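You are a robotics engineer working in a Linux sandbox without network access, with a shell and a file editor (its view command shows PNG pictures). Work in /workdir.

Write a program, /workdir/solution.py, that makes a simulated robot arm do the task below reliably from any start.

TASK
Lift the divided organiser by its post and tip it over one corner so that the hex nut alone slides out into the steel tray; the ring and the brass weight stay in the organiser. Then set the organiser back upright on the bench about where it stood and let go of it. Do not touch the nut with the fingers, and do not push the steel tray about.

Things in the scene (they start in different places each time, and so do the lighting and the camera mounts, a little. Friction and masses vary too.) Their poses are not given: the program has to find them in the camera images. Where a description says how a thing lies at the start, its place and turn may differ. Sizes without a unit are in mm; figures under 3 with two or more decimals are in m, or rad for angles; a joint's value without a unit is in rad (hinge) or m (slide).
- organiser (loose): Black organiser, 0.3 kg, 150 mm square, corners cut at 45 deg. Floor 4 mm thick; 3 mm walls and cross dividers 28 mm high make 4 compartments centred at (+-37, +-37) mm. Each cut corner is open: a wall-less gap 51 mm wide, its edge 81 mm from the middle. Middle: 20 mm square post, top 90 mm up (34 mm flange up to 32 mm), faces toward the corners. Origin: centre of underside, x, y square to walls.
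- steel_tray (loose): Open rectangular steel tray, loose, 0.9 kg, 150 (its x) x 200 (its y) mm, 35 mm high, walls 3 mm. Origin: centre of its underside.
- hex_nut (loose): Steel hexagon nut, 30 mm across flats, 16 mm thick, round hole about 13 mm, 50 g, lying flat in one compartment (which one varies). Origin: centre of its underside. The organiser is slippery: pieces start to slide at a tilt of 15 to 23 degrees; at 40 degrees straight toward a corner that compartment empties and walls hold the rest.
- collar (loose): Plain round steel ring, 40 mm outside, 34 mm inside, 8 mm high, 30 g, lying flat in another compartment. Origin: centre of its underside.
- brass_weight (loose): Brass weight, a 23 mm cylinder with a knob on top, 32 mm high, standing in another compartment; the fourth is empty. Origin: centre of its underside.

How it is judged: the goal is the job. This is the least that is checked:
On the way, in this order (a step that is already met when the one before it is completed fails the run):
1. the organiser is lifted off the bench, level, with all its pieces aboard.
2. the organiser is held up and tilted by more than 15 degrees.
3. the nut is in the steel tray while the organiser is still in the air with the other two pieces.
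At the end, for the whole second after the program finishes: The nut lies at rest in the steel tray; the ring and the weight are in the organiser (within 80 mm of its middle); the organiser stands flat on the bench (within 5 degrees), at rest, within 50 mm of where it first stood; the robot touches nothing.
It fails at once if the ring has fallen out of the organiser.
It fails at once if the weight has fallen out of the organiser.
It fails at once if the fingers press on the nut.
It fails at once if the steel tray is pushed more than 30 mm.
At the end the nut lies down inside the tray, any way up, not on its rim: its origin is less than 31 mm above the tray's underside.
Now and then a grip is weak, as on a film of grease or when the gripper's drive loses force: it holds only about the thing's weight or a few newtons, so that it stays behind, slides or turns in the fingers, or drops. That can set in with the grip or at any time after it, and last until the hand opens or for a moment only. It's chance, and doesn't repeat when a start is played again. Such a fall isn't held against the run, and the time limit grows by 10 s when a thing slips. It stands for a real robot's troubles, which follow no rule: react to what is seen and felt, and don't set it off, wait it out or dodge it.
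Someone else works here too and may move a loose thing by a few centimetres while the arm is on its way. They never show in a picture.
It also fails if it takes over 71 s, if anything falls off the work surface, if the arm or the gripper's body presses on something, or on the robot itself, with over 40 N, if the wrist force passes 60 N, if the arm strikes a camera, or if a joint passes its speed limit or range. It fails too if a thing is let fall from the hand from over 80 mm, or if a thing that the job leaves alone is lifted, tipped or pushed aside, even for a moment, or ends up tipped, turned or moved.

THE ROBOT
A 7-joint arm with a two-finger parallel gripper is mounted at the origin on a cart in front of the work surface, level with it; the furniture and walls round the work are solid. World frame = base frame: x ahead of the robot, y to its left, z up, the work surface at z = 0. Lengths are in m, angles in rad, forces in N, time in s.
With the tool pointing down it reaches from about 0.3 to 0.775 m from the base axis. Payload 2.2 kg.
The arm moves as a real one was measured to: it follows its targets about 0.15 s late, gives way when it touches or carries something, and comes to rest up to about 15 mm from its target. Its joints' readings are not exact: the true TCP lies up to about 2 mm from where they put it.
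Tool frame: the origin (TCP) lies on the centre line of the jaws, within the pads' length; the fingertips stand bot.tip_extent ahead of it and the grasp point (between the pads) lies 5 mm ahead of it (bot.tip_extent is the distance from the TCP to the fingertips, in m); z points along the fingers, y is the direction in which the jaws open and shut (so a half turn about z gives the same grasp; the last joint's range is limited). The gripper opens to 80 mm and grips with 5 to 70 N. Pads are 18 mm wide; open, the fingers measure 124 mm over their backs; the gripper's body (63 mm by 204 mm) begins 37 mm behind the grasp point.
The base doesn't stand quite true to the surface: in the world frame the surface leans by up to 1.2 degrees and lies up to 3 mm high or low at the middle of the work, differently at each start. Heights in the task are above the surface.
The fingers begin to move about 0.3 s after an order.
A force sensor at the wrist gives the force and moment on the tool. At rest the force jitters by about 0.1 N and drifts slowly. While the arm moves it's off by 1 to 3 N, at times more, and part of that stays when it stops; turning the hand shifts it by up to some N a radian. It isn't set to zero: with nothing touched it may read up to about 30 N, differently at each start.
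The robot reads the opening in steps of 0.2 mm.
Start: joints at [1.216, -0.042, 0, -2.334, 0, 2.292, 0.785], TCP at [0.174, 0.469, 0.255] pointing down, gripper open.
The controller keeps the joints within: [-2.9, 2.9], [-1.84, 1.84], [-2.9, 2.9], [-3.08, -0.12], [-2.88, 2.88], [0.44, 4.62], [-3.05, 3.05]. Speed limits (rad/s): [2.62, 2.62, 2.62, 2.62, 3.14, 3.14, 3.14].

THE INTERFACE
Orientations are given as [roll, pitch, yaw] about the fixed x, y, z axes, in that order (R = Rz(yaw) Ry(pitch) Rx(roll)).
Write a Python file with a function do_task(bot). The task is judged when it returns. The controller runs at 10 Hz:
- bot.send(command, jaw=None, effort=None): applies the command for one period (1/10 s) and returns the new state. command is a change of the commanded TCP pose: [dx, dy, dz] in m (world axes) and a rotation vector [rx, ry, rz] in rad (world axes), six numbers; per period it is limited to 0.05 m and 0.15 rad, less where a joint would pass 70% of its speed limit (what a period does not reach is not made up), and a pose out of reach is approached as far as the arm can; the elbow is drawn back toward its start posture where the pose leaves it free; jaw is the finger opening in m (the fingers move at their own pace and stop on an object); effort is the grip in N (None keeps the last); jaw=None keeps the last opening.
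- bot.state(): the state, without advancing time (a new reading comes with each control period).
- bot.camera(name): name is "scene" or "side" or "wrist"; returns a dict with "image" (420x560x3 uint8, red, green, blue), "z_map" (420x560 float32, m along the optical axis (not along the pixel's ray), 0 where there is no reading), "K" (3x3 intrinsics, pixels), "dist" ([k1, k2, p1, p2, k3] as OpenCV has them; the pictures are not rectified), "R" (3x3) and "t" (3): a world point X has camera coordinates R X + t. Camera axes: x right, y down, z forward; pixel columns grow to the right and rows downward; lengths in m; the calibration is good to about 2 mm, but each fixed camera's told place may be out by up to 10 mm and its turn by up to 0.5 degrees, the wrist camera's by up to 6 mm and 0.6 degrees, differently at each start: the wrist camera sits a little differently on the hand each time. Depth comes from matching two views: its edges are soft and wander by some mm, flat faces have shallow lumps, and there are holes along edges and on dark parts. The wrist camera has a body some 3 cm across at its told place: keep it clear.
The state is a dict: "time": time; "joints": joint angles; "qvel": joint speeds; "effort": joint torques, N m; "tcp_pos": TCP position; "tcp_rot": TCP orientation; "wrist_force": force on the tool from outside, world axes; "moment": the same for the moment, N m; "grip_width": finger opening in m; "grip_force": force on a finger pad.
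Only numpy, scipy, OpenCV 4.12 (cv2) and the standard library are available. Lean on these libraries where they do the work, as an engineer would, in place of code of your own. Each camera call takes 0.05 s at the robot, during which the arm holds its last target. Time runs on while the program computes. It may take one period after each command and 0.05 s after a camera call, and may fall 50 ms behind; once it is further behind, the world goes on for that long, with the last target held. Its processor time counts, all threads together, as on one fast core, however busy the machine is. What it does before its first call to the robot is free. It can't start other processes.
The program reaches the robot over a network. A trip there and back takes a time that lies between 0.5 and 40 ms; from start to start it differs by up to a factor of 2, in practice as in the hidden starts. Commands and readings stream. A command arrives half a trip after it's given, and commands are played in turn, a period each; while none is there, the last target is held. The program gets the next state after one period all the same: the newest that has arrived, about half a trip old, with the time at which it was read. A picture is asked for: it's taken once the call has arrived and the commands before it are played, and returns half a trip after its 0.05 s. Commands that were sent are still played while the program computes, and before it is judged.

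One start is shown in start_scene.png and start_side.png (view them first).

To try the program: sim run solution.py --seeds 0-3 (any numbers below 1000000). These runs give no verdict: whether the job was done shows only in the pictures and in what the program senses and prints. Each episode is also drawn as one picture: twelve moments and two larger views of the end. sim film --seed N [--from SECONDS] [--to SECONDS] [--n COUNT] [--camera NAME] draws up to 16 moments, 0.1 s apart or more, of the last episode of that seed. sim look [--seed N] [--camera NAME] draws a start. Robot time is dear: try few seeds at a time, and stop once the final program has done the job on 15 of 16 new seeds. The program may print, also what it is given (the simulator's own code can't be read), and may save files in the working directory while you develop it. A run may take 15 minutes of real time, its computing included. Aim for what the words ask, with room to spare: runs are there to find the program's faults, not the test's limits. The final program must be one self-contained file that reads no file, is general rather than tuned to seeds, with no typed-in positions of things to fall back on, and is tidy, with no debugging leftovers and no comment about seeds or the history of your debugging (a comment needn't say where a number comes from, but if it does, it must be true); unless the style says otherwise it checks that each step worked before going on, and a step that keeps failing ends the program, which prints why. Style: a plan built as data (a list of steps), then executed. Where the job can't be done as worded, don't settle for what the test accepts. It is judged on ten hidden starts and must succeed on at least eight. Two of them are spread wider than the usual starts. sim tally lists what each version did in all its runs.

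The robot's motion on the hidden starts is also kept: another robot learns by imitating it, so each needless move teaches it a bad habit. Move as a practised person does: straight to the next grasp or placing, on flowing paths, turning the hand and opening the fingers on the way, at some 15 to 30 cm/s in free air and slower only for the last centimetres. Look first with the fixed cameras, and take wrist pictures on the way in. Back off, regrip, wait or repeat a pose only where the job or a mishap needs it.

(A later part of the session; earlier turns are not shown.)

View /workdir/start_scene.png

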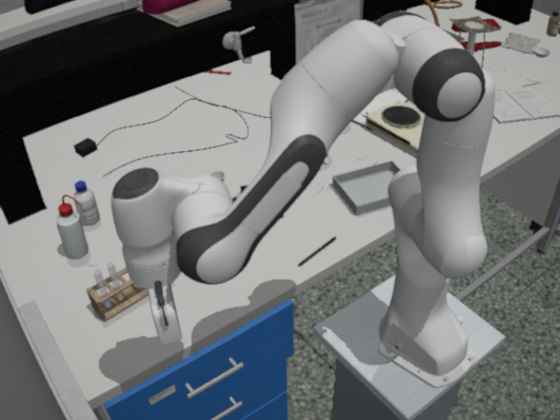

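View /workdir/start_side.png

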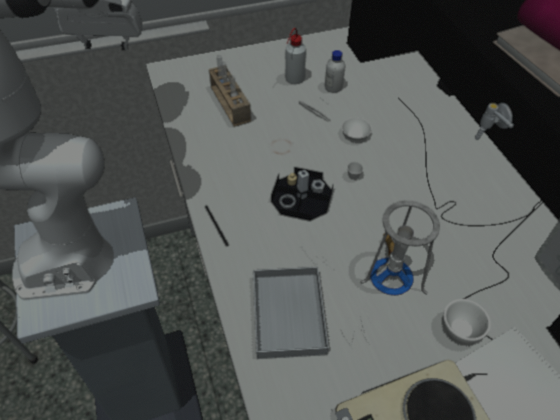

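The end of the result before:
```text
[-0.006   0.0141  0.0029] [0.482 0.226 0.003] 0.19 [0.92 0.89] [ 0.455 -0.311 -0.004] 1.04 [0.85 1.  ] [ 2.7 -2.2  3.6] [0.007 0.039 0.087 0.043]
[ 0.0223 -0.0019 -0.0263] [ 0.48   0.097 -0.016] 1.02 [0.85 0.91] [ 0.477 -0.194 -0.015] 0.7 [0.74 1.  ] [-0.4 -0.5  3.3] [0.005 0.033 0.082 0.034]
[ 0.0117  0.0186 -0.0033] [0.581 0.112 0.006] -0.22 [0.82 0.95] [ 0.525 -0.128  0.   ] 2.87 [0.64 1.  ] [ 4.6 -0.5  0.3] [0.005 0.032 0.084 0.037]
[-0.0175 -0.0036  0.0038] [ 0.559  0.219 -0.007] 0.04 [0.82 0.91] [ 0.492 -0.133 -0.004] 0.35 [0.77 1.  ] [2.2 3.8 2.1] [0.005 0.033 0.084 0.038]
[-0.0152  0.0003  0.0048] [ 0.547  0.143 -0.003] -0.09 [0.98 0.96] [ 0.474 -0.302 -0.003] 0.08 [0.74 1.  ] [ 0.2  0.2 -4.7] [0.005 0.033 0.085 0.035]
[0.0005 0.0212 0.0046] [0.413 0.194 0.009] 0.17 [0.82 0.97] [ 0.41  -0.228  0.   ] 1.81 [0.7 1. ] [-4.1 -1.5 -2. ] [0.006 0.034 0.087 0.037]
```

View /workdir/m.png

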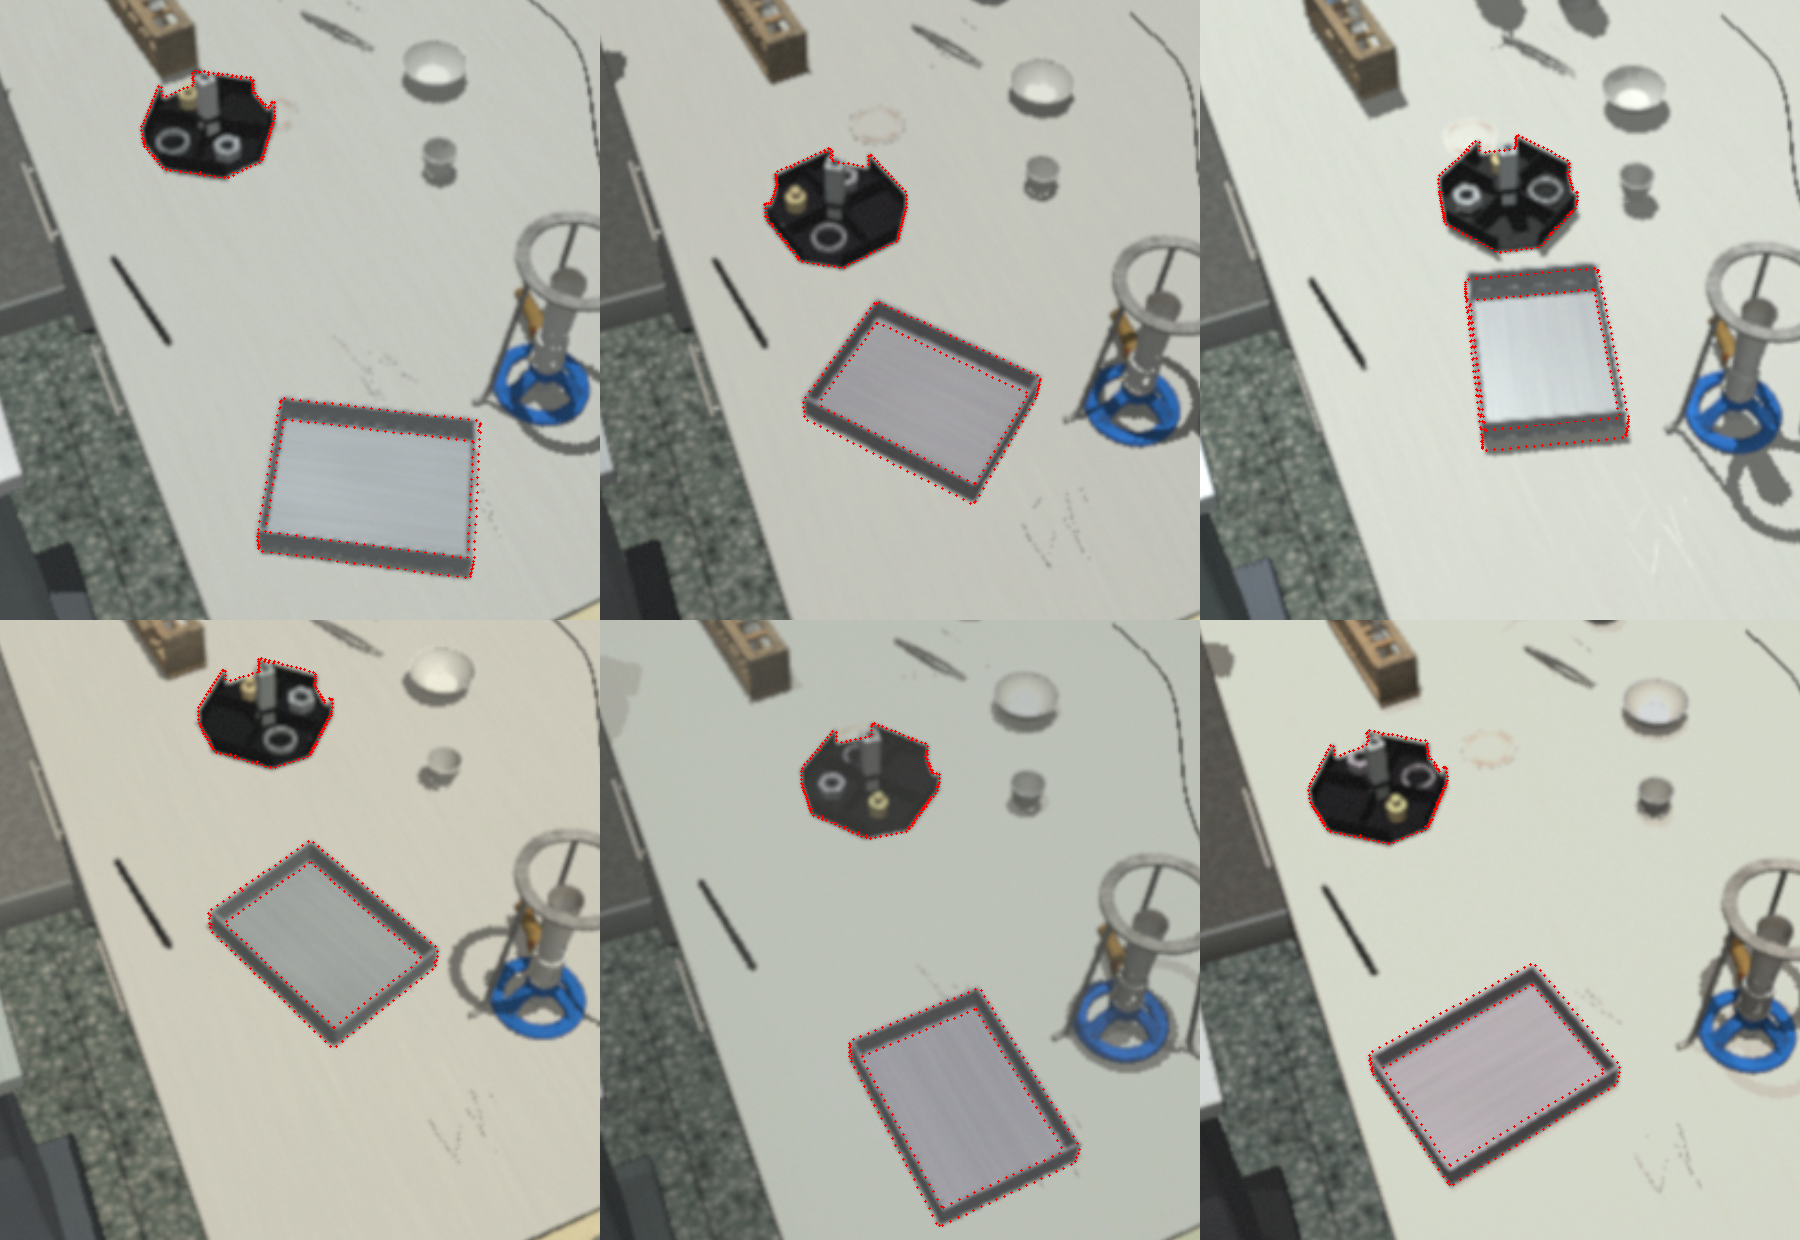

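```bash
cd /workdir; cat > p_nut.py <<'E'


def nut_scores(view, pose):
    """For each compartment, how much of a nut it shows: a thick steel-grey ring on black, in units
    of the bench's brightness. Brass and whatever the post covers are left out."""
    cell, height = 0.002, FLOOR + 0.016
    line = np.arange(-45, 46) * cell
    xy = np.stack(np.meshgrid(line, line, indexing="ij"), -1)
    points = pose.apply(np.dstack([xy, np.full(xy.shape[:2], height)]))
    pixels = view.project(points)[0]
    colour = view.sample(view.image, pixels).astype(np.float32)
    covered = np.zeros(view.grey.shape, np.uint8)
    for half, top in ((0.012, POST_TOP + 0.002), (0.018, 0.033)):
        corners = view.project(pose.apply(box(-half, half, -half, half, 0.02, top).reshape(-1, 3)))[0]
        cv2.fillConvexPoly(covered, cv2.convexHull(np.round(corners).astype(np.int32)), 1)
    floor = np.zeros(view.grey.shape, np.uint8)
    for part in ORGANISER.parts:
        cv2.fillConvexPoly(floor, cv2.convexHull(np.round(view.project(pose.apply(part))[0]).astype(np.int32)), 1)
    open_floor = cv2.erode(floor, np.ones((3, 3), np.uint8)) & (1 - covered)
    usable = (view.sample(open_floor, pixels, cv2.INTER_NEAREST) > 0) & view.visible(points, 0.035)
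    if usable.sum() < 300:
        return np.zeros(4)
    light = np.percentile(view.image[::8, ::8].reshape(-1, 3), 80, axis=0)
    colour = (colour - np.median(colour[usable], axis=0)) / light
    steel = np.clip(colour[..., 2] - 2 * np.maximum(colour[..., 0] - colour[..., 2] - 0.03, 0), 0, 0.6)
    radius = np.linalg.norm(xy[33:58, 33:58], axis=-1)

    def mean_over(mask):
        kernel = (mask / mask.sum()).astype(np.float32)
        share = cv2.filter2D(usable.astype(np.float32), -1, kernel, borderType=cv2.BORDER_CONSTANT)
        return cv2.filter2D((steel * usable).astype(np.float32), -1, kernel) / np.maximum(share, 0.6)

    score = mean_over((radius > 0.007) & (radius < 0.0145)) - 0.5 * mean_over((radius > 0.019) & (radius < 0.024))
    return np.array([score[np.linalg.norm(xy - POCKET * heading(k * np.pi / 2)[:2], axis=-1) < 0.028].max()
                     for k in range(4)])
E
cat p_vision.py p_nut.py > lib.py
cat > t2.py <<'E'
import pickle,glob,time
from lib import *
for f in sorted(glob.glob('d/s_*')):
    d=pickle.load(open(f,'rb'))
    v=View(d['side']);b=Bench.fit(v.cloud(3));o=find_organiser(v,b,SLIDING);t=time.time();s=nut_scores(v,o.pose)
    print(s.round(2),np.degrees(wrap(o.pose.yaw+s.argmax()*np.pi/2)).round(),time.time()-t)
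E
python3 t2.py
cat lib.py > probe1.py; cat >> probe1.py <<'E'
import pickle
DOWN=np.diag([1.,-1,-1])
def do_task(bot):
    log=[];pics=[]
    s=bot.state()
    hp=lambda s:Pose(s['tcp_pos'],Rotation.from_euler('xyz',s['tcp_rot']).as_matrix())
    def cam(n):
        c=bot.camera(n);pics.append((n,bot.state(),c));return c
    v=View(cam('side'));b=Bench.fit(v.cloud(3));o=find_organiser(v,b,SLIDING).pose;tr=find_tray(v,b).pose
    k=nut_scores(v,o).argmax();o=o@Pose(np.zeros(3),turn(UP*k*np.pi/2))
    off=wrist_camera_offset(View(cam('wrist')),hp(s),s['grip_width'],bot.tip_extent)
    st=dict(raw=hp(s),cmd=hp(s),s=s,n=0);H=deque([hp(s)]*4,4)
    def tick(p,jaw=None,eff=None,every=0):
        st['raw']=p;H.append(p)
        ref=Pose(np.mean([h.p for h in H],0),Rotation.from_matrix([h.R for h in H]).mean().as_matrix())
        st['s']=bot.send(np.r_[ref.p-st['cmd'].p,turn_between(st['cmd'].R,ref.R)],jaw,eff);st['cmd']=ref
        log.append((tuple(ref),st['s']));st['n']+=1
        if every and st['n']%every==0: cam('wrist')
    def move(g,v,w=1.,every=0):
        a=st['raw'];r=turn_between(a.R,g.R);n=int(np.ceil(max(np.linalg.norm(g.p-a.p)/v,np.linalg.norm(r)/w)*10))
        for i in range(1,n+1): tick(Pose(a.p+(g.p-a.p)*i/n,turn(r*i/n)@a.R),every=every)
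    def hold(n,**k):
        for _ in range(n): tick(st['raw'],**k)
    G=min((Pose(np.array([0,0,.068]),turn(UP*a)@DOWN) for a in(np.pi/2,-np.pi/2)),key=lambda G:abs(wrap((o@G).yaw-.8)))
    move((o@G).shifted(UP*.11),.25,every=3);hold(10,every=3)
    w=View(cam('wrist'),hp(st['s']).R@off);f=find_organiser(w,b,UPRIGHT,o.p);print(o.p,f,nut_scores(w,f.pose))
    o2=min((f.pose@Pose(np.zeros(3),turn(UP*k*np.pi/2)) for k in range(4)),key=lambda q:abs(wrap(q.yaw-o.yaw)))
    tr=tr.shifted(o2.p-o.p);o=o2;cam('side');cam('scene')
    e=st['cmd'].p-hp(st['s']).p;print('err',e)
    move((o@G).shifted(e),.12,every=3);hold(8,every=4);print('err',(o@G).p-hp(st['s']).p)
    hold(12,jaw=0.,eff=60);cam('wrist')
    move((o@G).shifted(UP*.065),.12);hold(6);cam('wrist');cam('side')
    d=heading(-np.pi/2)
    def pour(t,h):
        R=turn(np.cross(UP,d)*t)@turn(UP*-np.pi/2)
        return Pose(tr.p+UP*h-R@[LIP,0,0],R)@G
    move(pour(0,.065),.22,every=4);hold(5);cam('side');cam('scene');cam('wrist')
    for t in np.arange(1,17)*2.5: tick(pour(np.radians(t),np.interp(t,[5,25],[.065,.035])),every=2)
    hold(8,every=2);cam('side');cam('scene')
    move(pour(0,.07),.2,.7,every=3)
    move((o@G).shifted(UP*.065),.22,every=4);move((o@G).shifted(UP*.01),.1);move((o@G).shifted(-UP*.006),.03);hold(8);cam('wrist')
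    hold(10,jaw=.08);move((o@G).shifted(UP*.08),.15);hold(5);cam('wrist');cam('side')
    pickle.dump(dict(log=log,pics=pics,off=off,G=tuple(G),o=tuple(o),tr=tuple(tr),b=b.coefficients),open('/workdir/d/p_%d.pkl'%len(__import__('glob').glob('/workdir/d/p_*')),'wb'))
E
sim run probe1.py --seeds 3-3
```

```text
[0.09 0.09 0.15 0.5 ] -79.0 0.009795427322387695
[0.32 0.06 0.14 0.03] 58.0 0.009931802749633789
[0.16 0.09 0.51 0.07] 167.0 0.014560222625732422
[0.44 0.23 0.04 0.18] 2.0 0.010414838790893555
[0.04 0.16 0.38 0.03] 175.0 0.009065866470336914
[0.24 0.43 0.02 0.03] 100.0 0.0129852294921875
seed 3: stopped at 24.58 s: the program stopped with an error, or used up its computing time (24.58 s, 0.19 s of it while the program computed)
  peaks (forces smoothed over 0.04 s; joint_speed as a share of its limit): {'wrist_N': 15.73, 'joint_speed': 0.65}
  printed:
    Traceback (most recent call last):
      File "/workdir/probe1.py", line 403, in do_task
        pickle.dump(dict(log=log,pics=pics,off=off,G=tuple(G),o=tuple(o),tr=tuple(tr),b=b.coefficients),open('/workdir/d/p_%d.pkl'%len(__import__('glob').glob('/workdir/d/p_*')),'wb'))
        ~~~~~~~~~~~^^^^^^^^^^^^^^^^^^^^^^^^^^^^^^^^^^^^^^^^^^^^^^^^^^^^^^^^^^^^^^^^^^^^^^^^^^^^^^^^^^^^^^^^^^^^^^^^^^^^^^^^^^^^^^^^^^^^^^^^^^^^^^^^^^^^^^^^^^^^^^^^^^^^^^^^^^^^^^^^^^^^^
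    OSError: [Errno 27] File too large
    [ 0.47990568  0.09666866 -0.01583164] Fit(pose=Pose(p=array([ 0.46959479,  0.08980151, -0.00433025]), R=array([[ 0.51629318, -0.85612264, -0.02225699],
           [ 0.85635484,  0.51638443,  0.00187622],
           [ 0.00988689, -0.02002856,  0.99975052]])), match=np.float64(0.9922480620155039), seen=np.float64(1.0)) [0.2669146  0.01380097 0.0779955  0.2513885 ]
    err [0.00466619 0.00229911 0.00014854]
    err [ 5.27461576e-05 -1.02555822e-03 -8.58163149e-04]
seed 3 drawn, picture: /workdir/pics/film_7_3.png
1 run
```

View /workdir/pics/film_7_3.png

```bash
cd /workdir; ls -la d; sim film --seed 3 --camera wrist --from 2 --to 18 --n 16
```

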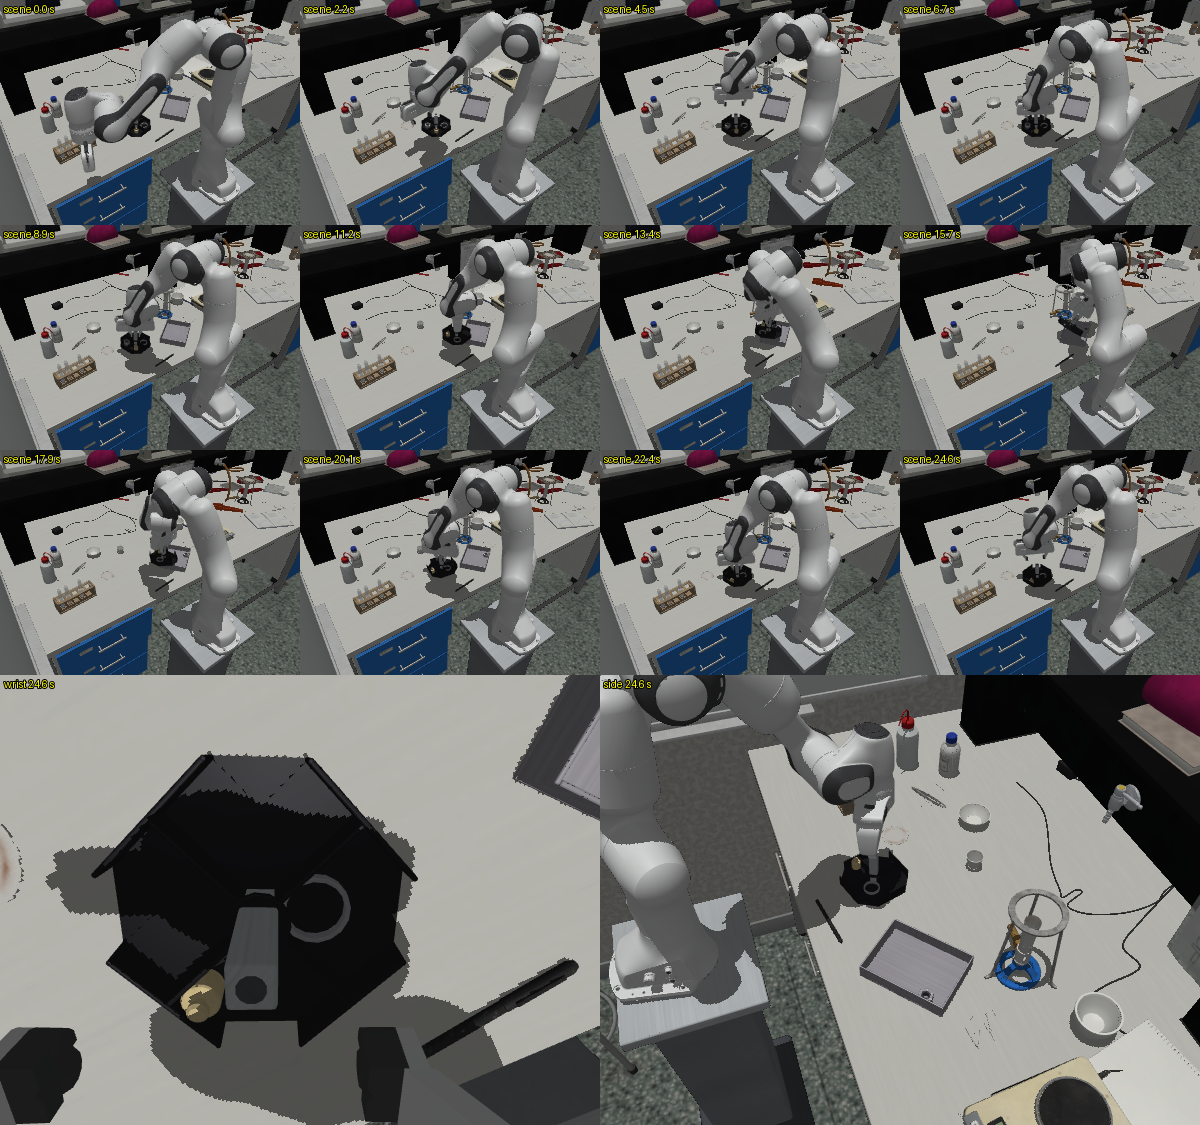

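```text
total 94512
drwxr-xr-x 2 agent agent     4096 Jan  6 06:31 .
drwxr-xr-x 4 agent agent     4096 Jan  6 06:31 ..
-rw-r--r-- 1 agent agent 67108864 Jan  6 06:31 p_0.pkl
-rw-r--r-- 1 agent agent  4941393 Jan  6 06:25 s_0_969.pkl
-rw-r--r-- 1 agent agent  4941393 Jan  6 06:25 s_1_474.pkl
-rw-r--r-- 1 agent agent  4941393 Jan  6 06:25 s_2_981.pkl
-rw-r--r-- 1 agent agent  4941393 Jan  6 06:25 s_3_128.pkl
-rw-r--r-- 1 agent agent  4941393 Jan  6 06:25 s_4_89.pkl
-rw-r--r-- 1 agent agent  4941393 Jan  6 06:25 s_5_217.pkl
picture: /workdir/pics/part_0_3.png
```

View /workdir/pics/part_0_3.png

```bash
cd /workdir; cat > salv.py <<'E'
import pickle,io
class U(pickle._Unpickler): pass
u=U(open('d/p_0.pkl','rb'))
try: u.load()
except Exception as e: print(repr(e))
import numpy as np
log=None;pics=[]
for v in u.memo.values():
    if isinstance(v,list) and len(v)>100: log=v
    if isinstance(v,tuple) and len(v)==3 and isinstance(v[0],str) and v[0] in('side','wrist','scene'): pics.append(v)
print(len(log),len(pics),[(p[0],round(p[1]['time'],1)) for p in pics])
pickle.dump(dict(log=log,pics=pics),open('d/q0.pkl','wb'))
from scipy.spatial.transform import Rotation as R
np.set_printoptions(suppress=True,linewidth=200)
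for (p,Rr),s in log:
    print('%.2f'%s['time'],(p*1000).round(0),((s['tcp_pos']-p)*1000).round(1),np.degrees(R.from_matrix(R.from_euler('xyz',s['tcp_rot']).as_matrix()@Rr.T).as_rotvec()).round(1),s['wrist_force'].round(1),round(s['grip_width']*1000,1),round(s['grip_force'],1))
E
python3 salv.py
```

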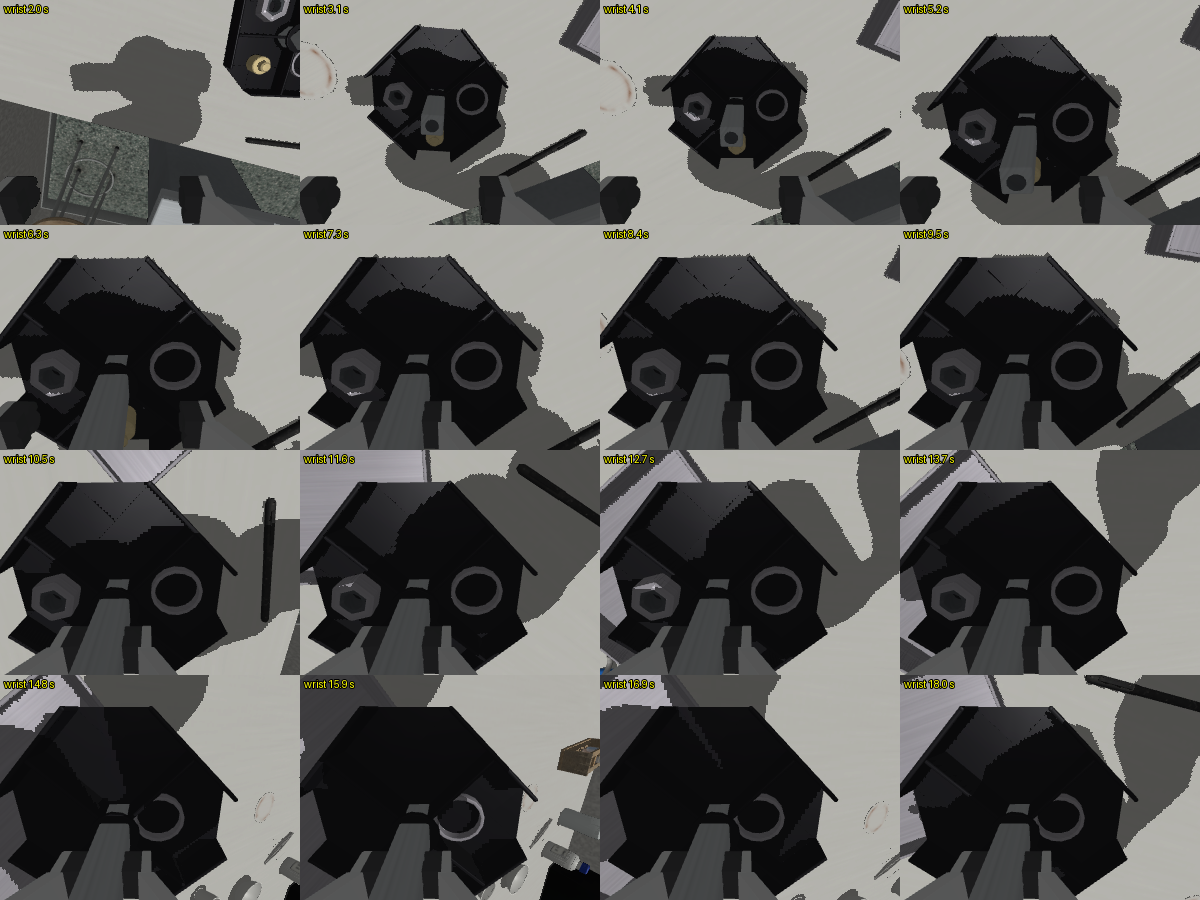

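```text
EOFError()
203 40 [('side', 0.1), ('wrist', 0.3), ('wrist', 0.7), ('wrist', 1.1), ('wrist', 1.4), ('wrist', 1.8), ('wrist', 2.2), ('wrist', 2.5), ('wrist', 2.9), ('wrist', 3.3), ('wrist', 3.6), ('wrist', 4.0), ('wrist', 4.1), ('side', 4.2), ('scene', 4.2), ('wrist', 4.6), ('wrist', 5.0), ('wrist', 5.3), ('wrist', 5.5), ('wrist', 6.0), ('wrist', 7.5), ('wrist', 8.8), ('side', 8.9), ('wrist', 9.1), ('wrist', 9.5), ('wrist', 10.0), ('wrist', 10.5), ('wrist', 10.9), ('wrist', 11.4), ('wrist', 11.9), ('side', 12.5), ('scene', 12.6), ('wrist', 12.7), ('wrist', 12.9), ('wrist', 13.2), ('wrist', 13.5), ('wrist', 13.8), ('wrist', 14.0), ('wrist', 14.3), ('wrist', 14.6)]
0.42 [177. 464. 252.] [-3.8  4.6  1.1] [-0.   0.   1.3] [2.3 0.2 0.3] 80.5 0.0
0.53 [185. 455. 250.] [-10.9  13.5   3.1] [-0.1  0.1  3.7] [1.5 0.2 1. ] 80.5 0.0
0.62 [197. 441. 247.] [-17.6  23.2   4.2] [-0.4  0.3  6.7] [1.  1.1 1.7] 80.5 0.0
0.79 [212. 422. 242.] [-14.6  24.1   0.9] [-1.4  0.9  7.7] [ 2.5 -0.3 -1.6] 80.5 0.0
0.89 [227. 404. 238.] [-20.8  32.7   2.9] [-1.5  1.1 10. ] [ 1.5  2.8 -0. ] 80.5 0.0
0.99 [242. 385. 233.] [-23.2  35.7   3.5] [-1.6  1.4 10.8] [ 2.   1.2 -0.1] 80.5 0.0
1.16 [257. 366. 228.] [-12.3  22.3   1. ] [-1.4  1.5  8.4] [ 4.6 -1.2 -0.9] 80.5 0.0
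1.26 [273. 348. 224.] [-19.8  29.6   3.8] [-1.2  1.6 10.1] [ 1.7 -0.3  0.3] 80.5 0.0
1.36 [288. 329. 219.] [-24.2  33.6   4.9] [-1.2  1.5 10.8] [ 1.1 -0.5  1.7] 80.5 0.0
1.53 [303. 311. 215.] [-12.8  19.6   1.6] [-1.1  1.5  8.2] [ 3.7 -3.2 -0.6] 80.5 0.0
1.63 [318. 292. 210.] [-20.5  28.3   4. ] [-1.   1.6 10. ] [ 1.2 -0.1  0.8] 80.5 0.0
1.73 [334. 273. 206.] [-24.7  32.9   5.2] [-0.9  1.5 10.8] [ 3.6 -0.1  1.4] 80.5 0.0
1.90 [349. 255. 201.] [-15.4  18.8   4. ] [-0.7  1.4  8.4] [ 3.9 -3.2 -1.6] 80.5 0.0
2.00 [364. 236. 196.] [-22.4  26.    7.1] [-0.5  1.4 10.1] [1.5 0.6 1. ] 80.5 0.0
2.10 [379. 218. 192.] [-27.2  30.5   9.6] [-0.3  1.3 10.8] [0.3 0.3 0.9] 80.5 0.0
2.27 [395. 199. 187.] [-19.5  16.9   7.6] [-0.2  1.1  8.4] [ 4.9 -2.3 -0.1] 80.5 0.0
2.37 [410. 180. 183.] [-26.8  23.9   8.4] [-0.2  1.  10.2] [2.6 0.9 0.4] 80.5 0.0
2.47 [425. 162. 178.] [-31.7  28.3   9.4] [-0.2  0.8 11. ] [1.2 0.3 0.5] 80.5 0.0
2.64 [440. 143. 174.] [-22.4  13.7   7.9] [-0.5  0.5  8.6] [ 5.2 -1.7 -1.6] 80.5 0.0
2.74 [456. 125. 169.] [-29.1  22.7   9.5] [-0.7  0.5 10.5] [2.4 0.5 0.4] 80.5 0.0
2.84 [467. 111. 166.] [-29.2  23.7  10. ] [-0.6  0.4 10.1] [2.7 0.3 0.8] 80.5 0.0
3.01 [475. 101. 163.] [-15.7   4.9   6.1] [-0.7  0.5  6.1] [ 2.8 -3.1 -0.1] 80.5 0.0
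3.11 [478.  97. 162.] [-13.3   3.3   3.9] [-0.7  0.6  5.1] [ 1.4 -0.5 -0.7] 80.5 0.0
3.21 [478.  97. 162.] [-8.5 -0.3  1.9] [-0.8  0.6  3.2] [ 2.2 -1.3  0. ] 80.5 0.0
3.38 [478.  97. 162.] [-4.5 -4.   0.3] [-0.8  0.7  1.8] [ 2.4 -1.4 -0.1] 80.5 0.0
3.48 [478.  97. 162.] [-4.6 -3.2  0.2] [-0.8  0.7  1.6] [ 2.5 -0.7  0.1] 80.5 0.0
3.58 [478.  97. 162.] [-4.8 -2.2  0. ] [-0.8  0.7  1.6] [ 1.9 -0.7  0.2] 80.5 0.0
3.75 [478.  97. 162.] [-4.7 -2.3 -0.1] [-0.7  0.7  1.5] [ 2.  -0.5 -0. ] 80.5 0.0
3.85 [478.  97. 162.] [-4.6 -2.5 -0.1] [-0.6  0.7  1.4] [ 2.  -1.   0.1] 80.5 0.0
3.95 [478.  97. 162.] [-4.7 -2.3 -0.1] [-0.6  0.7  1.4] [ 2.4 -0.7  0.1] 80.5 0.0
4.33 [478.  97. 159.] [-4.4 -2.1  2.5] [-0.5  0.8  1.3] [ 2.  -0.9  0.2] 80.5 0.0
4.42 [478.  96. 154.] [-4.2 -1.7  7.8] [-0.5  0.8  1.3] [ 2.  -0.7  0.5] 80.5 0.0
4.53 [477.  96. 146.] [-3.8 -1.3 14.4] [-0.5  0.8  1.3] [ 2.  -0.8  1.1] 80.5 0.0
4.69 [477.  96. 135.] [-3.  -1.7 15.7] [-0.8  1.   1.2] [ 2.5 -0.9  0.3] 80.5 0.0
4.79 [476.  95. 124.] [-2.4 -1.5 19.5] [-0.9  1.   1. ] [ 2.7 -1.   0.3] 80.5 0.0
4.89 [476.  95. 113.] [-2.4 -1.  21.2] [-1.   1.   0.7] [2.3 0.3 0.2] 80.5 0.0
5.07 [475.  94. 102.] [-3.3 -1.2 13.2] [-1.1  1.1  0.3] [ 3.1 -1.6 -0.3] 80.5 0.0
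5.17 [474.  93.  91.] [-2.8 -1.  17. ] [-1.1  1.1  0. ] [ 2.5 -1.  -0.2] 80.5 0.0
5.27 [474.  93.  80.] [-2.5 -0.5 20.5] [-1.1  1.  -0.3] [ 3.  -1.2 -0.1] 80.5 0.0
5.43 [473.  93.  72.] [-3.7 -1.  12.1] [-1.1  1.1 -0.4] [ 2.4 -0.7  0.1] 80.5 0.0
5.60 [473.  92.  67.] [-4.4 -1.5  6.5] [-1.1  1.  -0.4] [ 2.3 -1.  -0.5] 80.5 0.0
5.70 [473.  92.  64.] [-4.4 -1.5  6.1] [-1.1  0.9 -0.5] [ 2.1 -0.4  0.5] 80.5 0.0
5.80 [473.  92.  64.] [-4.7 -1.5  3.5] [-1.   0.9 -0.4] [ 2.4 -1.  -0.1] 80.5 0.0
5.90 [473.  92.  64.] [-4.9 -1.6  1.4] [-1.   0.9 -0.5] [ 1.7 -0.6 -0.2] 80.5 0.0
6.08 [473.  92.  64.] [-4.8 -1.6  0.7] [-0.9  0.8 -0.5] [ 2.2 -0.9  0.2] 80.5 0.0
6.17 [473.  92.  64.] [-4.7 -1.4  0.8] [-0.9  0.8 -0.5] [ 2.3 -0.8  0.3] 80.5 0.0
6.28 [473.  92.  64.] [-4.7 -1.3  0.7] [-0.8  0.8 -0.5] [ 2.3 -0.9  0.1] 80.5 0.0
6.38 [473.  92.  64.] [-4.7 -1.2  0.6] [-0.7  0.9 -0.5] [ 2.2 -0.7 -0. ] 80.5 0.0
6.47 [473.  92.  64.] [-4.7 -1.1  0.6] [-0.7  0.9 -0.6] [ 2.1 -1.   0.3] 80.5 0.0
6.58 [473.  92.  64.] [-4.7 -1.   0.6] [-0.6  0.9 -0.6] [ 2.3 -0.6  0.4] 80.5 0.0
6.67 [473.  92.  64.] [-4.7 -1.   0.5] [-0.6  0.9 -0.6] [ 2.2 -0.7  0.6] 75.8 0.0
6.78 [473.  92.  64.] [-4.7 -0.9  0.5] [-0.5  0.9 -0.6] [ 2.3 -0.6  0.5] 66.3 0.0
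6.88 [473.  92.  64.] [-4.7 -0.8  0.5] [-0.5  0.9 -0.7] [ 2.  -0.7  0.4] 56.5 0.0
6.97 [473.  92.  64.] [-4.7 -0.7  0.5] [-0.4  0.9 -0.7] [ 2.1 -0.6  0.2] 46.5 0.0
7.08 [473.  92.  64.] [-4.7 -0.7  0.4] [-0.4  0.9 -0.7] [ 2.  -1.   0.3] 36.5 0.0
7.17 [473.  92.  64.] [-4.7 -0.6  0.4] [-0.3  0.9 -0.7] [ 1.9 -1.1  0.3] 26.5 0.0
7.28 [473.  92.  64.] [-4.6 -0.6  0.4] [-0.3  0.9 -0.7] [ 1.8 -0.8 -0.7] 19.7 59.8
7.38 [473.  92.  64.] [-4.6 -0.6  0.4] [-0.3  0.9 -0.6] [ 0.8 -1.2  2. ] 19.7 59.8
7.47 [473.  92.  64.] [-4.6 -0.6  0.3] [-0.3  0.9 -0.6] [ 1.1 -1.1  1.7] 19.7 59.8
7.64 [473.  92.  67.] [-4.3 -0.5 -2.3] [-0.2  0.9 -0.5] [ 1.1 -1.2  1.5] 19.7 59.8
7.74 [472.  92.  72.] [-3.8 -0.3 -7.7] [-0.2  0.9 -0.4] [ 1.9 -1.1 -1. ] 19.7 59.8
7.84 [472.  92.  80.] [ -2.9  -0.1 -15.7] [-0.3  0.9 -0.3] [ 1.9 -1.  -3.6] 19.7 59.8
7.94 [471.  91.  91.] [ -1.3   0.2 -25.3] [-0.3  0.7 -0.1] [ 1.8 -0.9 -5.1] 19.7 59.8
8.04 [470.  91. 102.] [  2.4   0.9 -30.9] [-0.2  0.1  0.1] [ 2.  -1.  -5.6] 19.7 59.8
8.14 [469.  91. 112.] [  6.5   1.9 -31.9] [-0.1 -0.5  0.2] [ 2.3 -1.  -5.1] 19.7 59.8
8.24 [469.  90. 121.] [  8.7   2.4 -27.9] [ 0.  -0.6  0.4] [ 2.3 -0.7 -4.8] 19.7 59.8
8.34 [468.  90. 126.] [  8.8   2.4 -21.3] [ 0.1 -0.6  0.5] [ 2.5 -1.5 -3.8] 19.7 59.8
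8.44 [468.  90. 129.] [  7.2   1.9 -14.8] [ 0.2 -0.5  0.6] [ 2.5 -0.8 -3.7] 19.7 59.8
8.54 [468.  90. 129.] [ 5.2  1.2 -9.4] [ 0.2 -0.5  0.7] [ 2.4 -1.2 -4.2] 19.7 59.8
8.64 [468.  90. 129.] [ 3.8  0.7 -7.5] [ 0.2 -0.4  0.7] [ 2.  -0.7 -4.3] 19.7 59.8
8.74 [468.  90. 129.] [ 2.9  0.5 -7.9] [ 0.2 -0.3  0.8] [ 2.1 -0.5 -4.7] 19.7 59.8
8.98 [468.  88. 129.] [ 2.5  2.5 -8.3] [ 0.2 -0.3  2.3] [ 2.6 -0.8 -4.7] 19.7 59.8
9.15 [468.  84. 129.] [ 2.7  5.3 -8.3] [ 0.1 -0.3  4.2] [ 2.5 -1.2 -4.6] 19.7 59.8
9.25 [468.  78. 129.] [ 2.9  9.6 -8.4] [ 0.1 -0.3  7.3] [ 2.1 -0.5 -4.3] 19.7 59.8
9.35 [468.  70. 129.] [ 3.  14.  -8.9] [ 0.1 -0.2 10.3] [ 1.8 -0.2 -4.5] 19.7 59.8
9.45 [468.  62. 129.] [ 3.3 15.3 -9.5] [-0.  -0.2 11.8] [ 1.5 -1.1 -3.9] 19.7 59.8
9.62 [468.  54. 129.] [  3.9   9.1 -10.3] [-0.2 -0.1  9.6] [ 1.9 -2.2 -4.4] 19.7 59.8
9.72 [468.  46. 129.] [  4.   12.3 -10.4] [-0.2 -0.1 11.6] [ 2.4 -1.  -4.7] 19.7 59.8
9.82 [468.  38. 129.] [  4.   14.4 -10.4] [-0.3 -0.1 12.4] [ 2.5 -0.2 -4.4] 19.7 59.8
9.92 [468.  29. 129.] [  4.   14.  -10.4] [-0.4 -0.1 12.7] [ 2.3 -0.6 -4.2] 19.7 59.8
10.09 [467.  21. 129.] [  4.    7.5 -10.3] [-0.6 -0.1  9.7] [ 2.2 -1.6 -4.9] 19.7 59.8
10.19 [467.  13. 129.] [  3.9  11.5 -10.2] [-0.6 -0.1 11.7] [ 1.9 -0.1 -4.8] 19.7 59.8
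10.29 [467.   5. 129.] [  3.8  13.7 -10.3] [-0.7 -0.1 12.6] [ 1.9 -1.5 -3.9] 19.7 59.8
10.39 [467.  -3. 129.] [  3.7  13.2 -10.3] [-0.8 -0.  12.9] [ 1.8  0.5 -5. ] 19.7 59.8
10.56 [467. -11. 129.] [  3.5   6.7 -10.3] [-0.9  0.  10.1] [ 1.7 -1.2 -4.6] 19.7 59.8
10.66 [467. -19. 129.] [  3.3  10.3 -10.2] [-1.   0.1 12. ] [ 1.4 -0.5 -5.2] 19.7 59.8
10.76 [467. -27. 129.] [  3.   12.5 -10.2] [-1.1  0.1 12.8] [ 1.6  0.3 -5.9] 19.7 59.8
10.86 [467. -35. 129.] [  2.6  12.1 -10.2] [-1.2  0.1 13.1] [ 2.4  0.2 -4.9] 19.7 59.8
11.03 [467. -43. 129.] [  1.5   5.9 -10.1] [-1.2  0.2 10.3] [ 1.1 -1.9 -4.3] 19.7 59.8
11.12 [467. -51. 129.] [  1.1   9.7 -10.1] [-1.2  0.2 12.1] [ 1.8  0.5 -5.6] 19.7 59.8
11.22 [467. -59. 129.] [  0.5  12.1 -10.1] [-1.2  0.2 12.9] [ 1.1  0.5 -3.9] 19.7 59.8
11.32 [467. -67. 129.] [-0.4 11.9 -9.8] [-1.2  0.1 13.1] [ 1.   0.1 -5.2] 19.7 59.8
11.50 [467. -75. 129.] [-3.3  1.3 -7.7] [-1.1  0.1  9.9] [ 1.2 -2.4 -4.6] 19.7 59.8
11.60 [467. -83. 129.] [-4.6  6.4 -6.2] [-0.8  0.2 12.4] [ 1.7 -0.4 -4.7] 19.7 59.8
11.70 [466. -91. 129.] [-7.3 11.6 -5.7] [-0.1  0.4 14. ] [ 1.3  0.1 -4.2] 19.7 59.8
11.80 [466. -99. 129.] [-11.   14.8  -6.6] [ 0.4  0.6 14.6] [ 0.5  0.4 -5.5] 19.7 59.8
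11.97 [ 466. -108.  129.] [-12.8  12.2  -6.7] [ 0.6  0.6 12.1] [ 0.9 -1.2 -5.3] 19.7 59.8
12.07 [ 466. -114.  129.] [-10.5  14.8  -5.9] [ 0.7  0.3 12.7] [ 2.   0.1 -5.1] 19.7 59.8
12.17 [ 466. -118.  129.] [-11.   13.2  -5.6] [ 1.3  0.3 11. ] [ 1.4 -0.3 -4.4] 19.7 59.8
12.27 [ 466. -120.  129.] [-11.3   9.   -5.4] [1.6 0.3 8.4] [ 0.8 -0.5 -4.1] 19.7 59.8
12.37 [ 466. -120.  129.] [-9.9  5.3 -5.4] [1.4 0.3 5.9] [ 1.  -0.9 -4.7] 19.7 59.8
12.47 [ 466. -120.  129.] [-7.6  4.1 -5.9] [0.8 0.4 4.8] [ 1.3 -0.8 -5. ] 19.7 59.8
12.78 [ 466. -120.  130.] [-5.6  4.2 -8.4] [-1.   0.7  4.2] [ 1.5 -0.1 -4.7] 19.7 59.8
12.88 [ 466. -122.  132.] [-5.8  5.  -9.6] [-2.1  0.7  4. ] [ 1.3 -0.1 -4.8] 19.7 59.8
13.04 [ 466. -124.  133.] [-6.2  5.8 -9.2] [-3.4  0.8  3.6] [ 1.5 -0.3 -4.4] 19.7 59.8
13.14 [ 466. -128.  135.] [-6.3  8.  -9.9] [-5.4  0.9  3.3] [ 1.6  0.5 -4.9] 19.7 59.8
13.31 [ 466. -131.  135.] [-7.4  5.1 -8.9] [-6.   1.4  2.4] [ 0.8 -0.8 -4.2] 19.7 59.8
13.41 [ 466. -134.  134.] [-8.   4.3 -7.1] [-7.1  1.5  2.2] [ 1.4 -0.8 -3.9] 19.7 59.8
13.58 [ 466. -138.  133.] [-8.9  2.6 -7.4] [-6.1  1.6  2.2] [ 0.9 -0.9 -6.2] 19.7 59.8
13.68 [ 466. -142.  132.] [-8.7  4.2 -6.8] [-7.   1.5  2.2] [ 1.5 -0.3 -4.2] 19.7 59.8
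13.85 [ 466. -146.  131.] [-8.9  4.  -7.8] [-6.1  1.5  2.2] [ 1.2 -1.3 -5.2] 19.7 59.8
13.95 [ 466. -150.  129.] [-8.8  5.  -7.2] [-7.   1.4  2.2] [ 1.2 -0.1 -4.1] 19.7 59.8
14.12 [ 466. -154.  129.] [-8.8  4.4 -9.6] [-6.2  1.4  2.2] [ 0.5 -0.1 -5. ] 19.7 59.8
14.22 [ 466. -158.  129.] [ -8.7   5.2 -10.6] [-7.   1.4  2.2] [ 1.3 -0.1 -4.3] 19.7 59.8
14.39 [ 466. -162.  130.] [ -8.1   3.7 -13.5] [-6.2  1.4  2.2] [ 1.2 -0.9 -4.1] 19.7 59.9
14.49 [ 466. -167.  131.] [ -7.6   5.  -14.7] [-7.   1.2  2.2] [ 1.6  0.2 -4.2] 19.7 60.0
14.66 [ 466. -171.  133.] [ -6.2   5.  -15.7] [-6.   0.9  1.9] [ 1.5 -0.7 -4.6] 19.7 60.0
14.76 [ 466. -176.  134.] [ -5.8   6.1 -15.9] [-6.8  0.7  1.7] [ 1.2  0.3 -3.9] 19.7 60.0
14.93 [ 466. -179.  135.] [ -4.4   4.7 -15.5] [-5.   0.3  1.4] [ 1.1 -0.8 -4.4] 19.7 60.0
15.03 [ 466. -181.  135.] [ -3.8   3.7 -15.2] [-4.7 -0.   1.1] [ 0.8 -1.2 -4.4] 19.7 60.0
15.20 [ 466. -182.  135.] [ -2.5   1.8 -15.3] [-2.9 -0.2  1. ] [ 1.5 -0.5 -3.9] 19.7 60.0
15.30 [ 466. -182.  135.] [ -2.1   0.6 -15.1] [-2.2 -0.3  1. ] [ 1.2 -0.8 -3.9] 19.7 60.0
15.47 [ 466. -182.  135.] [ -1.8   1.6 -15. ] [-1.3 -0.5  1.6] [ 1.6 -0.  -4.6] 19.7 60.0
15.57 [ 466. -182.  135.] [ -2.1   2.  -14.1] [-1.  -0.7  1.8] [ 1.6 -0.7 -4.1] 19.7 60.0
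15.73 [ 466. -182.  135.] [ -2.8   3.3 -12.9] [-0.3 -0.9  2.3] [ 2.1 -0.3 -4.2] 19.7 60.0
15.83 [ 466. -182.  135.] [ -3.2   3.4 -12.2] [ 0.  -1.   2.5] [ 1.7 -0.7 -4.1] 19.7 60.0
16.14 [ 466. -181.  135.] [ -3.8   2.3 -10.8] [ 1.7 -1.2  2.9] [ 0.9 -0.7 -4. ] 19.7 60.0
16.24 [ 466. -178.  135.] [ -3.2  -0.9 -10.8] [ 3.4 -1.2  3. ] [ 1.4 -0.7 -3.6] 19.7 60.0
16.34 [ 466. -173.  135.] [ -0.8  -4.9 -11.5] [ 5.3 -0.9  3.2] [ 1.6 -1.3 -4.3] 19.7 60.0
16.52 [ 466. -167.  135.] [  2.4  -5.5 -12.4] [ 6.  -0.5  3.4] [ 1.3  0.1 -4.4] 19.7 60.0
16.62 [ 466. -160.  135.] [  2.2  -8.9 -11.8] [ 8.1 -0.3  3.4] [ 1.3 -0.7 -3.6] 19.7 60.0
16.72 [ 466. -154.  135.] [  2.1 -11.3 -11.8] [8.8 0.  3.4] [ 1.6 -2.2 -3.4] 19.7 60.0
16.88 [ 466. -148.  135.] [  3.6  -2.6 -11.2] [6.8 0.4 3.7] [ 1.8  1.8 -4.9] 19.7 60.0
16.98 [ 466. -142.  135.] [  3.2  -2.9 -10.3] [8.3 0.6 3.7] [ 1.8 -0.1 -4.3] 19.7 60.0
17.08 [ 466. -135.  134.] [ 0.4 -7.  -9.7] [9.6 0.8 3.5] [ 2.2  0.4 -3.2] 19.7 60.0
17.25 [ 466. -129.  134.] [-6.3 -5.  -7.9] [9.7 1.6 4. ] [ 1.  -0.9 -5. ] 19.7 60.0
17.35 [ 466. -122.  134.] [-7.  -5.1 -7.4] [10.9  2.   2.5] [ 2.  -0.3 -4.1] 19.7 60.0
17.45 [ 466. -115.  134.] [-8.4 -7.4 -7.5] [10.5  2.4 -0.1] [ 1.1 -1.3 -5.1] 19.7 60.0
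17.55 [ 466. -108.  134.] [-7.1 -7.6 -8. ] [ 8.5  2.8 -2.7] [ 0.6 -0.9 -3.9] 19.7 60.0
17.65 [466. -99. 134.] [-4.1 -5.9 -9. ] [ 6.2  2.9 -6.3] [ 2.1 -0.3 -4.4] 19.7 60.0
17.82 [466. -91. 133.] [ -3.   -2.6 -10.8] [ 4.1  3.2 -6.4] [ 1.2  2.1 -5. ] 19.7 60.0
17.93 [467. -83. 133.] [ -3.7 -10.5 -10.8] [ 3.5  3.6 -8.9] [ 1.7 -0.5 -4.3] 19.7 60.0
18.02 [467. -75. 133.] [ -4.2 -16.4 -10.6] [ 2.9  4.2 -9.9] [ 1.2 -2.4 -3.5] 19.7 60.0
18.12 [467. -67. 133.] [ -3.9 -17.2 -11.2] [  2.3   4.6 -10.3] [ 0.9 -1.8 -4. ] 19.7 60.0
18.29 [467. -59. 133.] [ -3.7  -9.8 -12.9] [ 1.3  5.1 -7.5] [ 2.1  1.9 -4.1] 19.7 60.0
18.39 [467. -51. 132.] [ -4.1 -12.7 -12.9] [ 0.8  5.2 -9.2] [ 0.7 -1.4 -3.7] 19.7 60.0
18.49 [467. -43. 132.] [ -4.5 -15.  -13.5] [ 0.3  5.5 -9.9] [ 2.1 -0.9 -3.2] 19.7 60.0
18.59 [467. -35. 132.] [ -4.5 -15.2 -14.1] [ -0.    5.7 -10.2] [ 2.1 -0.4 -3.7] 19.7 60.0
18.76 [467. -27. 132.] [ -3.9  -9.7 -14. ] [-0.2  5.8 -7.5] [ 1.1  0.3 -4.9] 19.7 60.0
18.86 [467. -19. 132.] [ -3.7 -13.4 -13.2] [-0.4  5.7 -9.3] [ 1.3 -0.8 -4. ] 19.7 60.0
18.96 [467. -11. 131.] [ -3.7 -15.1 -13.1] [ -0.7   5.8 -10. ] [ 2.2 -0.7 -3.3] 19.7 60.0
19.06 [467.  -3. 131.] [ -3.7 -14.5 -13.5] [ -1.1   5.8 -10.2] [ 2.  -1.2 -3.9] 19.7 60.0
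19.23 [467.   5. 131.] [ -3.4  -8.3 -13.9] [-1.4  5.7 -7.2] [ 1.4 -0.7 -4.3] 19.7 60.0
19.33 [467.  13. 131.] [ -3.2 -12.8 -13.5] [-1.8  5.6 -9.2] [ 1.6 -2.  -4.1] 19.7 60.0
19.43 [467.  21. 130.] [ -3.1 -14.8 -13.4] [ -2.1   5.5 -10. ] [ 1.5 -1.8 -3.8] 19.7 60.0
19.53 [468.  29. 130.] [ -3.  -14.1 -13.6] [ -2.4   5.4 -10.2] [ 3.  -1.4 -4.2] 19.7 60.0
19.70 [468.  38. 130.] [ -2.9  -8.2 -13.8] [-2.7  5.1 -7.5] [ 2.8  0.4 -4. ] 19.7 60.0
19.80 [468.  46. 130.] [ -2.8 -12.2 -13.7] [-3.   4.9 -9.3] [ 3.2 -2.3 -3.6] 19.7 60.0
19.90 [468.  54. 130.] [ -2.6 -14.3 -13.6] [ -3.3   4.7 -10. ] [ 1.9 -1.3 -3.7] 19.7 60.0
20.00 [468.  62. 129.] [ -2.7 -13.7 -13.5] [ -3.5   4.4 -10.3] [ 1.6 -0.5 -3.6] 19.7 60.0
20.17 [468.  70. 129.] [ -2.8  -7.8 -13.7] [-3.7  4.  -7.5] [ 1.9 -0.2 -5. ] 19.7 60.0
20.27 [468.  78. 129.] [ -2.8 -11.8 -13.7] [-4.   3.7 -9.3] [ 2.5 -1.8 -4.2] 19.7 60.0
20.37 [468.  84. 127.] [ -2.8 -11.9 -11.4] [-4.1  3.4 -8.6] [ 1.9 -1.3 -4.6] 19.7 60.0
20.47 [468.  88. 122.] [-3.1 -8.  -7.1] [-4.1  3.2 -6.5] [ 2.3 -1.5 -3.5] 19.7 60.0
20.57 [468.  90. 115.] [-4.  -3.3 -1.1] [-4.   3.  -3.9] [ 3.4 -0.4 -3.7] 19.7 60.0
20.67 [468.  90. 106.] [-5.6  0.   5.7] [-3.9  2.9 -1.1] [ 2.  -1.1 -3.5] 19.7 60.0
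20.77 [468.  90.  97.] [-6.9  0.2  9.3] [-3.8  2.8  0.4] [ 1.3 -1.1 -4.3] 19.7 60.0
20.87 [468.  90.  87.] [-7.7 -1.2  9.8] [-4.   2.8  1. ] [ 2.8 -0.6 -3.1] 19.7 60.0
20.97 [468.  90.  80.] [-8.3 -2.2  7.1] [-4.2  2.7  1.3] [ 2.8 -0.7 -4.5] 19.7 60.0
21.07 [468.  90.  74.] [-9.4 -2.4  3. ] [-4.3  2.7  1.5] [ 2.  -1.2 -5.2] 19.7 60.0
21.17 [468.  90.  70.] [-9.9 -2.6 -0.5] [-4.4  2.6  1.6] [-2.2 -3.8 11. ] 19.7 60.6
21.27 [468.  90.  67.] [-7.1 -1.9  2.5] [-4.1  2.   1.8] [ 1.9 -1.2  1.9] 19.7 60.1
21.37 [468.  90.  64.] [-6.9 -2.2  4.5] [-4.   2.   1.8] [ 0.1 -2.3  6.8] 19.7 60.3
21.47 [468.  90.  62.] [-6.6 -2.3  6.9] [-3.9  1.9  1.8] [ 0.1 -2.4  8.2] 19.7 60.3
21.57 [468.  90.  60.] [-6.2 -2.4  8.4] [-3.8  1.8  1.7] [-0.5 -3.2 11. ] 19.7 60.5
21.67 [468.  90.  58.] [-5.7 -2.4  9.4] [-3.6  1.7  1.7] [-0.8 -3.1 12.6] 19.7 60.6
21.77 [468.  90.  58.] [-5.4 -2.3  9.7] [-3.5  1.6  1.7] [-0.8 -3.4 14. ] 19.7 60.7
21.87 [468.  90.  58.] [-5.2 -2.3  9.5] [-3.5  1.5  1.7] [-0.9 -3.7 14.3] 19.7 60.7
21.97 [468.  90.  58.] [-5.  -2.3  9.4] [-3.4  1.5  1.6] [-0.9 -3.5 14.5] 19.7 60.7
22.07 [468.  90.  58.] [-5.  -2.3  9.4] [-3.3  1.5  1.6] [-1.  -3.6 14.5] 19.7 60.7
22.17 [468.  90.  58.] [-5.  -2.4  9.3] [-3.3  1.5  1.6] [-1.3 -4.1 14.7] 19.7 60.7
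22.27 [468.  90.  58.] [-5.  -2.4  9.2] [-3.3  1.5  1.6] [-1.5 -3.8 15.2] 19.7 60.7
22.44 [468.  90.  58.] [-4.8 -2.3  9.2] [-3.2  1.5  1.7] [-0.6 -3.5 14. ] 19.7 60.7
22.54 [468.  90.  58.] [-4.7 -2.3  9.2] [-3.2  1.4  1.7] [-0.5 -3.3 14. ] 19.7 60.7
22.64 [468.  90.  58.] [-4.6 -2.3  9.2] [-3.2  1.4  1.8] [ 0.  -3.5 13.4] 19.7 60.7
22.74 [468.  90.  58.] [-6.4 -2.5  5.8] [-3.4  1.8  2. ] [ 3.7 -0.5  0.9] 24.4 0.0
22.84 [468.  90.  58.] [-9.1 -2.2 -1.4] [-3.6  2.3  2.3] [ 2.3 -0.8 -0.7] 33.8 0.0
22.94 [468.  90.  58.] [-7.3 -1.4 -3.2] [-3.6  2.1  2.5] [ 3.  -0.7  1.4] 43.7 0.0
23.04 [468.  90.  58.] [-6.5 -1.4 -3.3] [-3.6  2.1  2.6] [ 2.5 -0.6  1.6] 53.7 0.0
23.14 [468.  90.  58.] [-6.4 -1.4 -3.3] [-3.6  2.1  2.7] [ 2.2 -0.7  1.7] 63.7 0.0
23.24 [468.  90.  58.] [-6.3 -1.5 -3.4] [-3.6  2.1  2.8] [ 2.2 -0.4  1.8] 73.7 0.0
23.34 [468.  90.  58.] [-6.3 -1.5 -3.4] [-3.6  2.1  2.8] [ 2.4 -0.8  2.1] 79.2 0.0
23.44 [468.  90.  61.] [-6.2 -1.5 -6.9] [-3.6  2.1  2.9] [ 2.3 -0.6  2.2] 79.9 0.0
23.54 [468.  90.  68.] [ -5.8  -1.6 -14. ] [-3.6  2.   3. ] [ 2.5 -0.8 -0. ] 79.9 0.0
23.64 [468.  90.  79.] [ -4.4  -1.6 -23.8] [-3.6  1.9  3.1] [ 2.4 -0.7 -0.3] 79.9 0.0
23.74 [468.  90.  93.] [ -1.3  -1.  -34.1] [-3.5  1.3  3.2] [ 2.3 -0.7 -0.8] 79.9 0.0
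23.84 [468.  90. 108.] [  2.4   0.3 -39. ] [-3.4  0.6  3.3] [ 2.6  0.4 -0.8] 79.9 0.0
23.94 [468.  90. 122.] [  4.9   1.4 -39.1] [-3.2  0.4  3.3] [2.7 0.3 0.4] 79.9 0.0
24.04 [468.  90. 133.] [  6.4   1.9 -33.2] [-3.2  0.4  3.4] [3.9 0.1 0.4] 79.9 0.0
24.14 [468.  90. 140.] [  6.9   1.8 -24.5] [-3.1  0.5  3.3] [ 2.  -0.6  0.7] 79.9 0.0
24.24 [468.  90. 144.] [  5.8   1.3 -16.5] [-3.   0.6  3.3] [ 2.7 -0.3  1. ] 79.9 0.0
24.34 [468.  90. 144.] [ 4.1  0.8 -9.9] [-3.   0.6  3.3] [ 2.4 -0.7 -0. ] 79.9 0.0
24.44 [468.  90. 144.] [ 2.8  0.6 -7.8] [-3.   0.7  3.3] [ 2.2 -1.   0.8] 79.9 0.0
```

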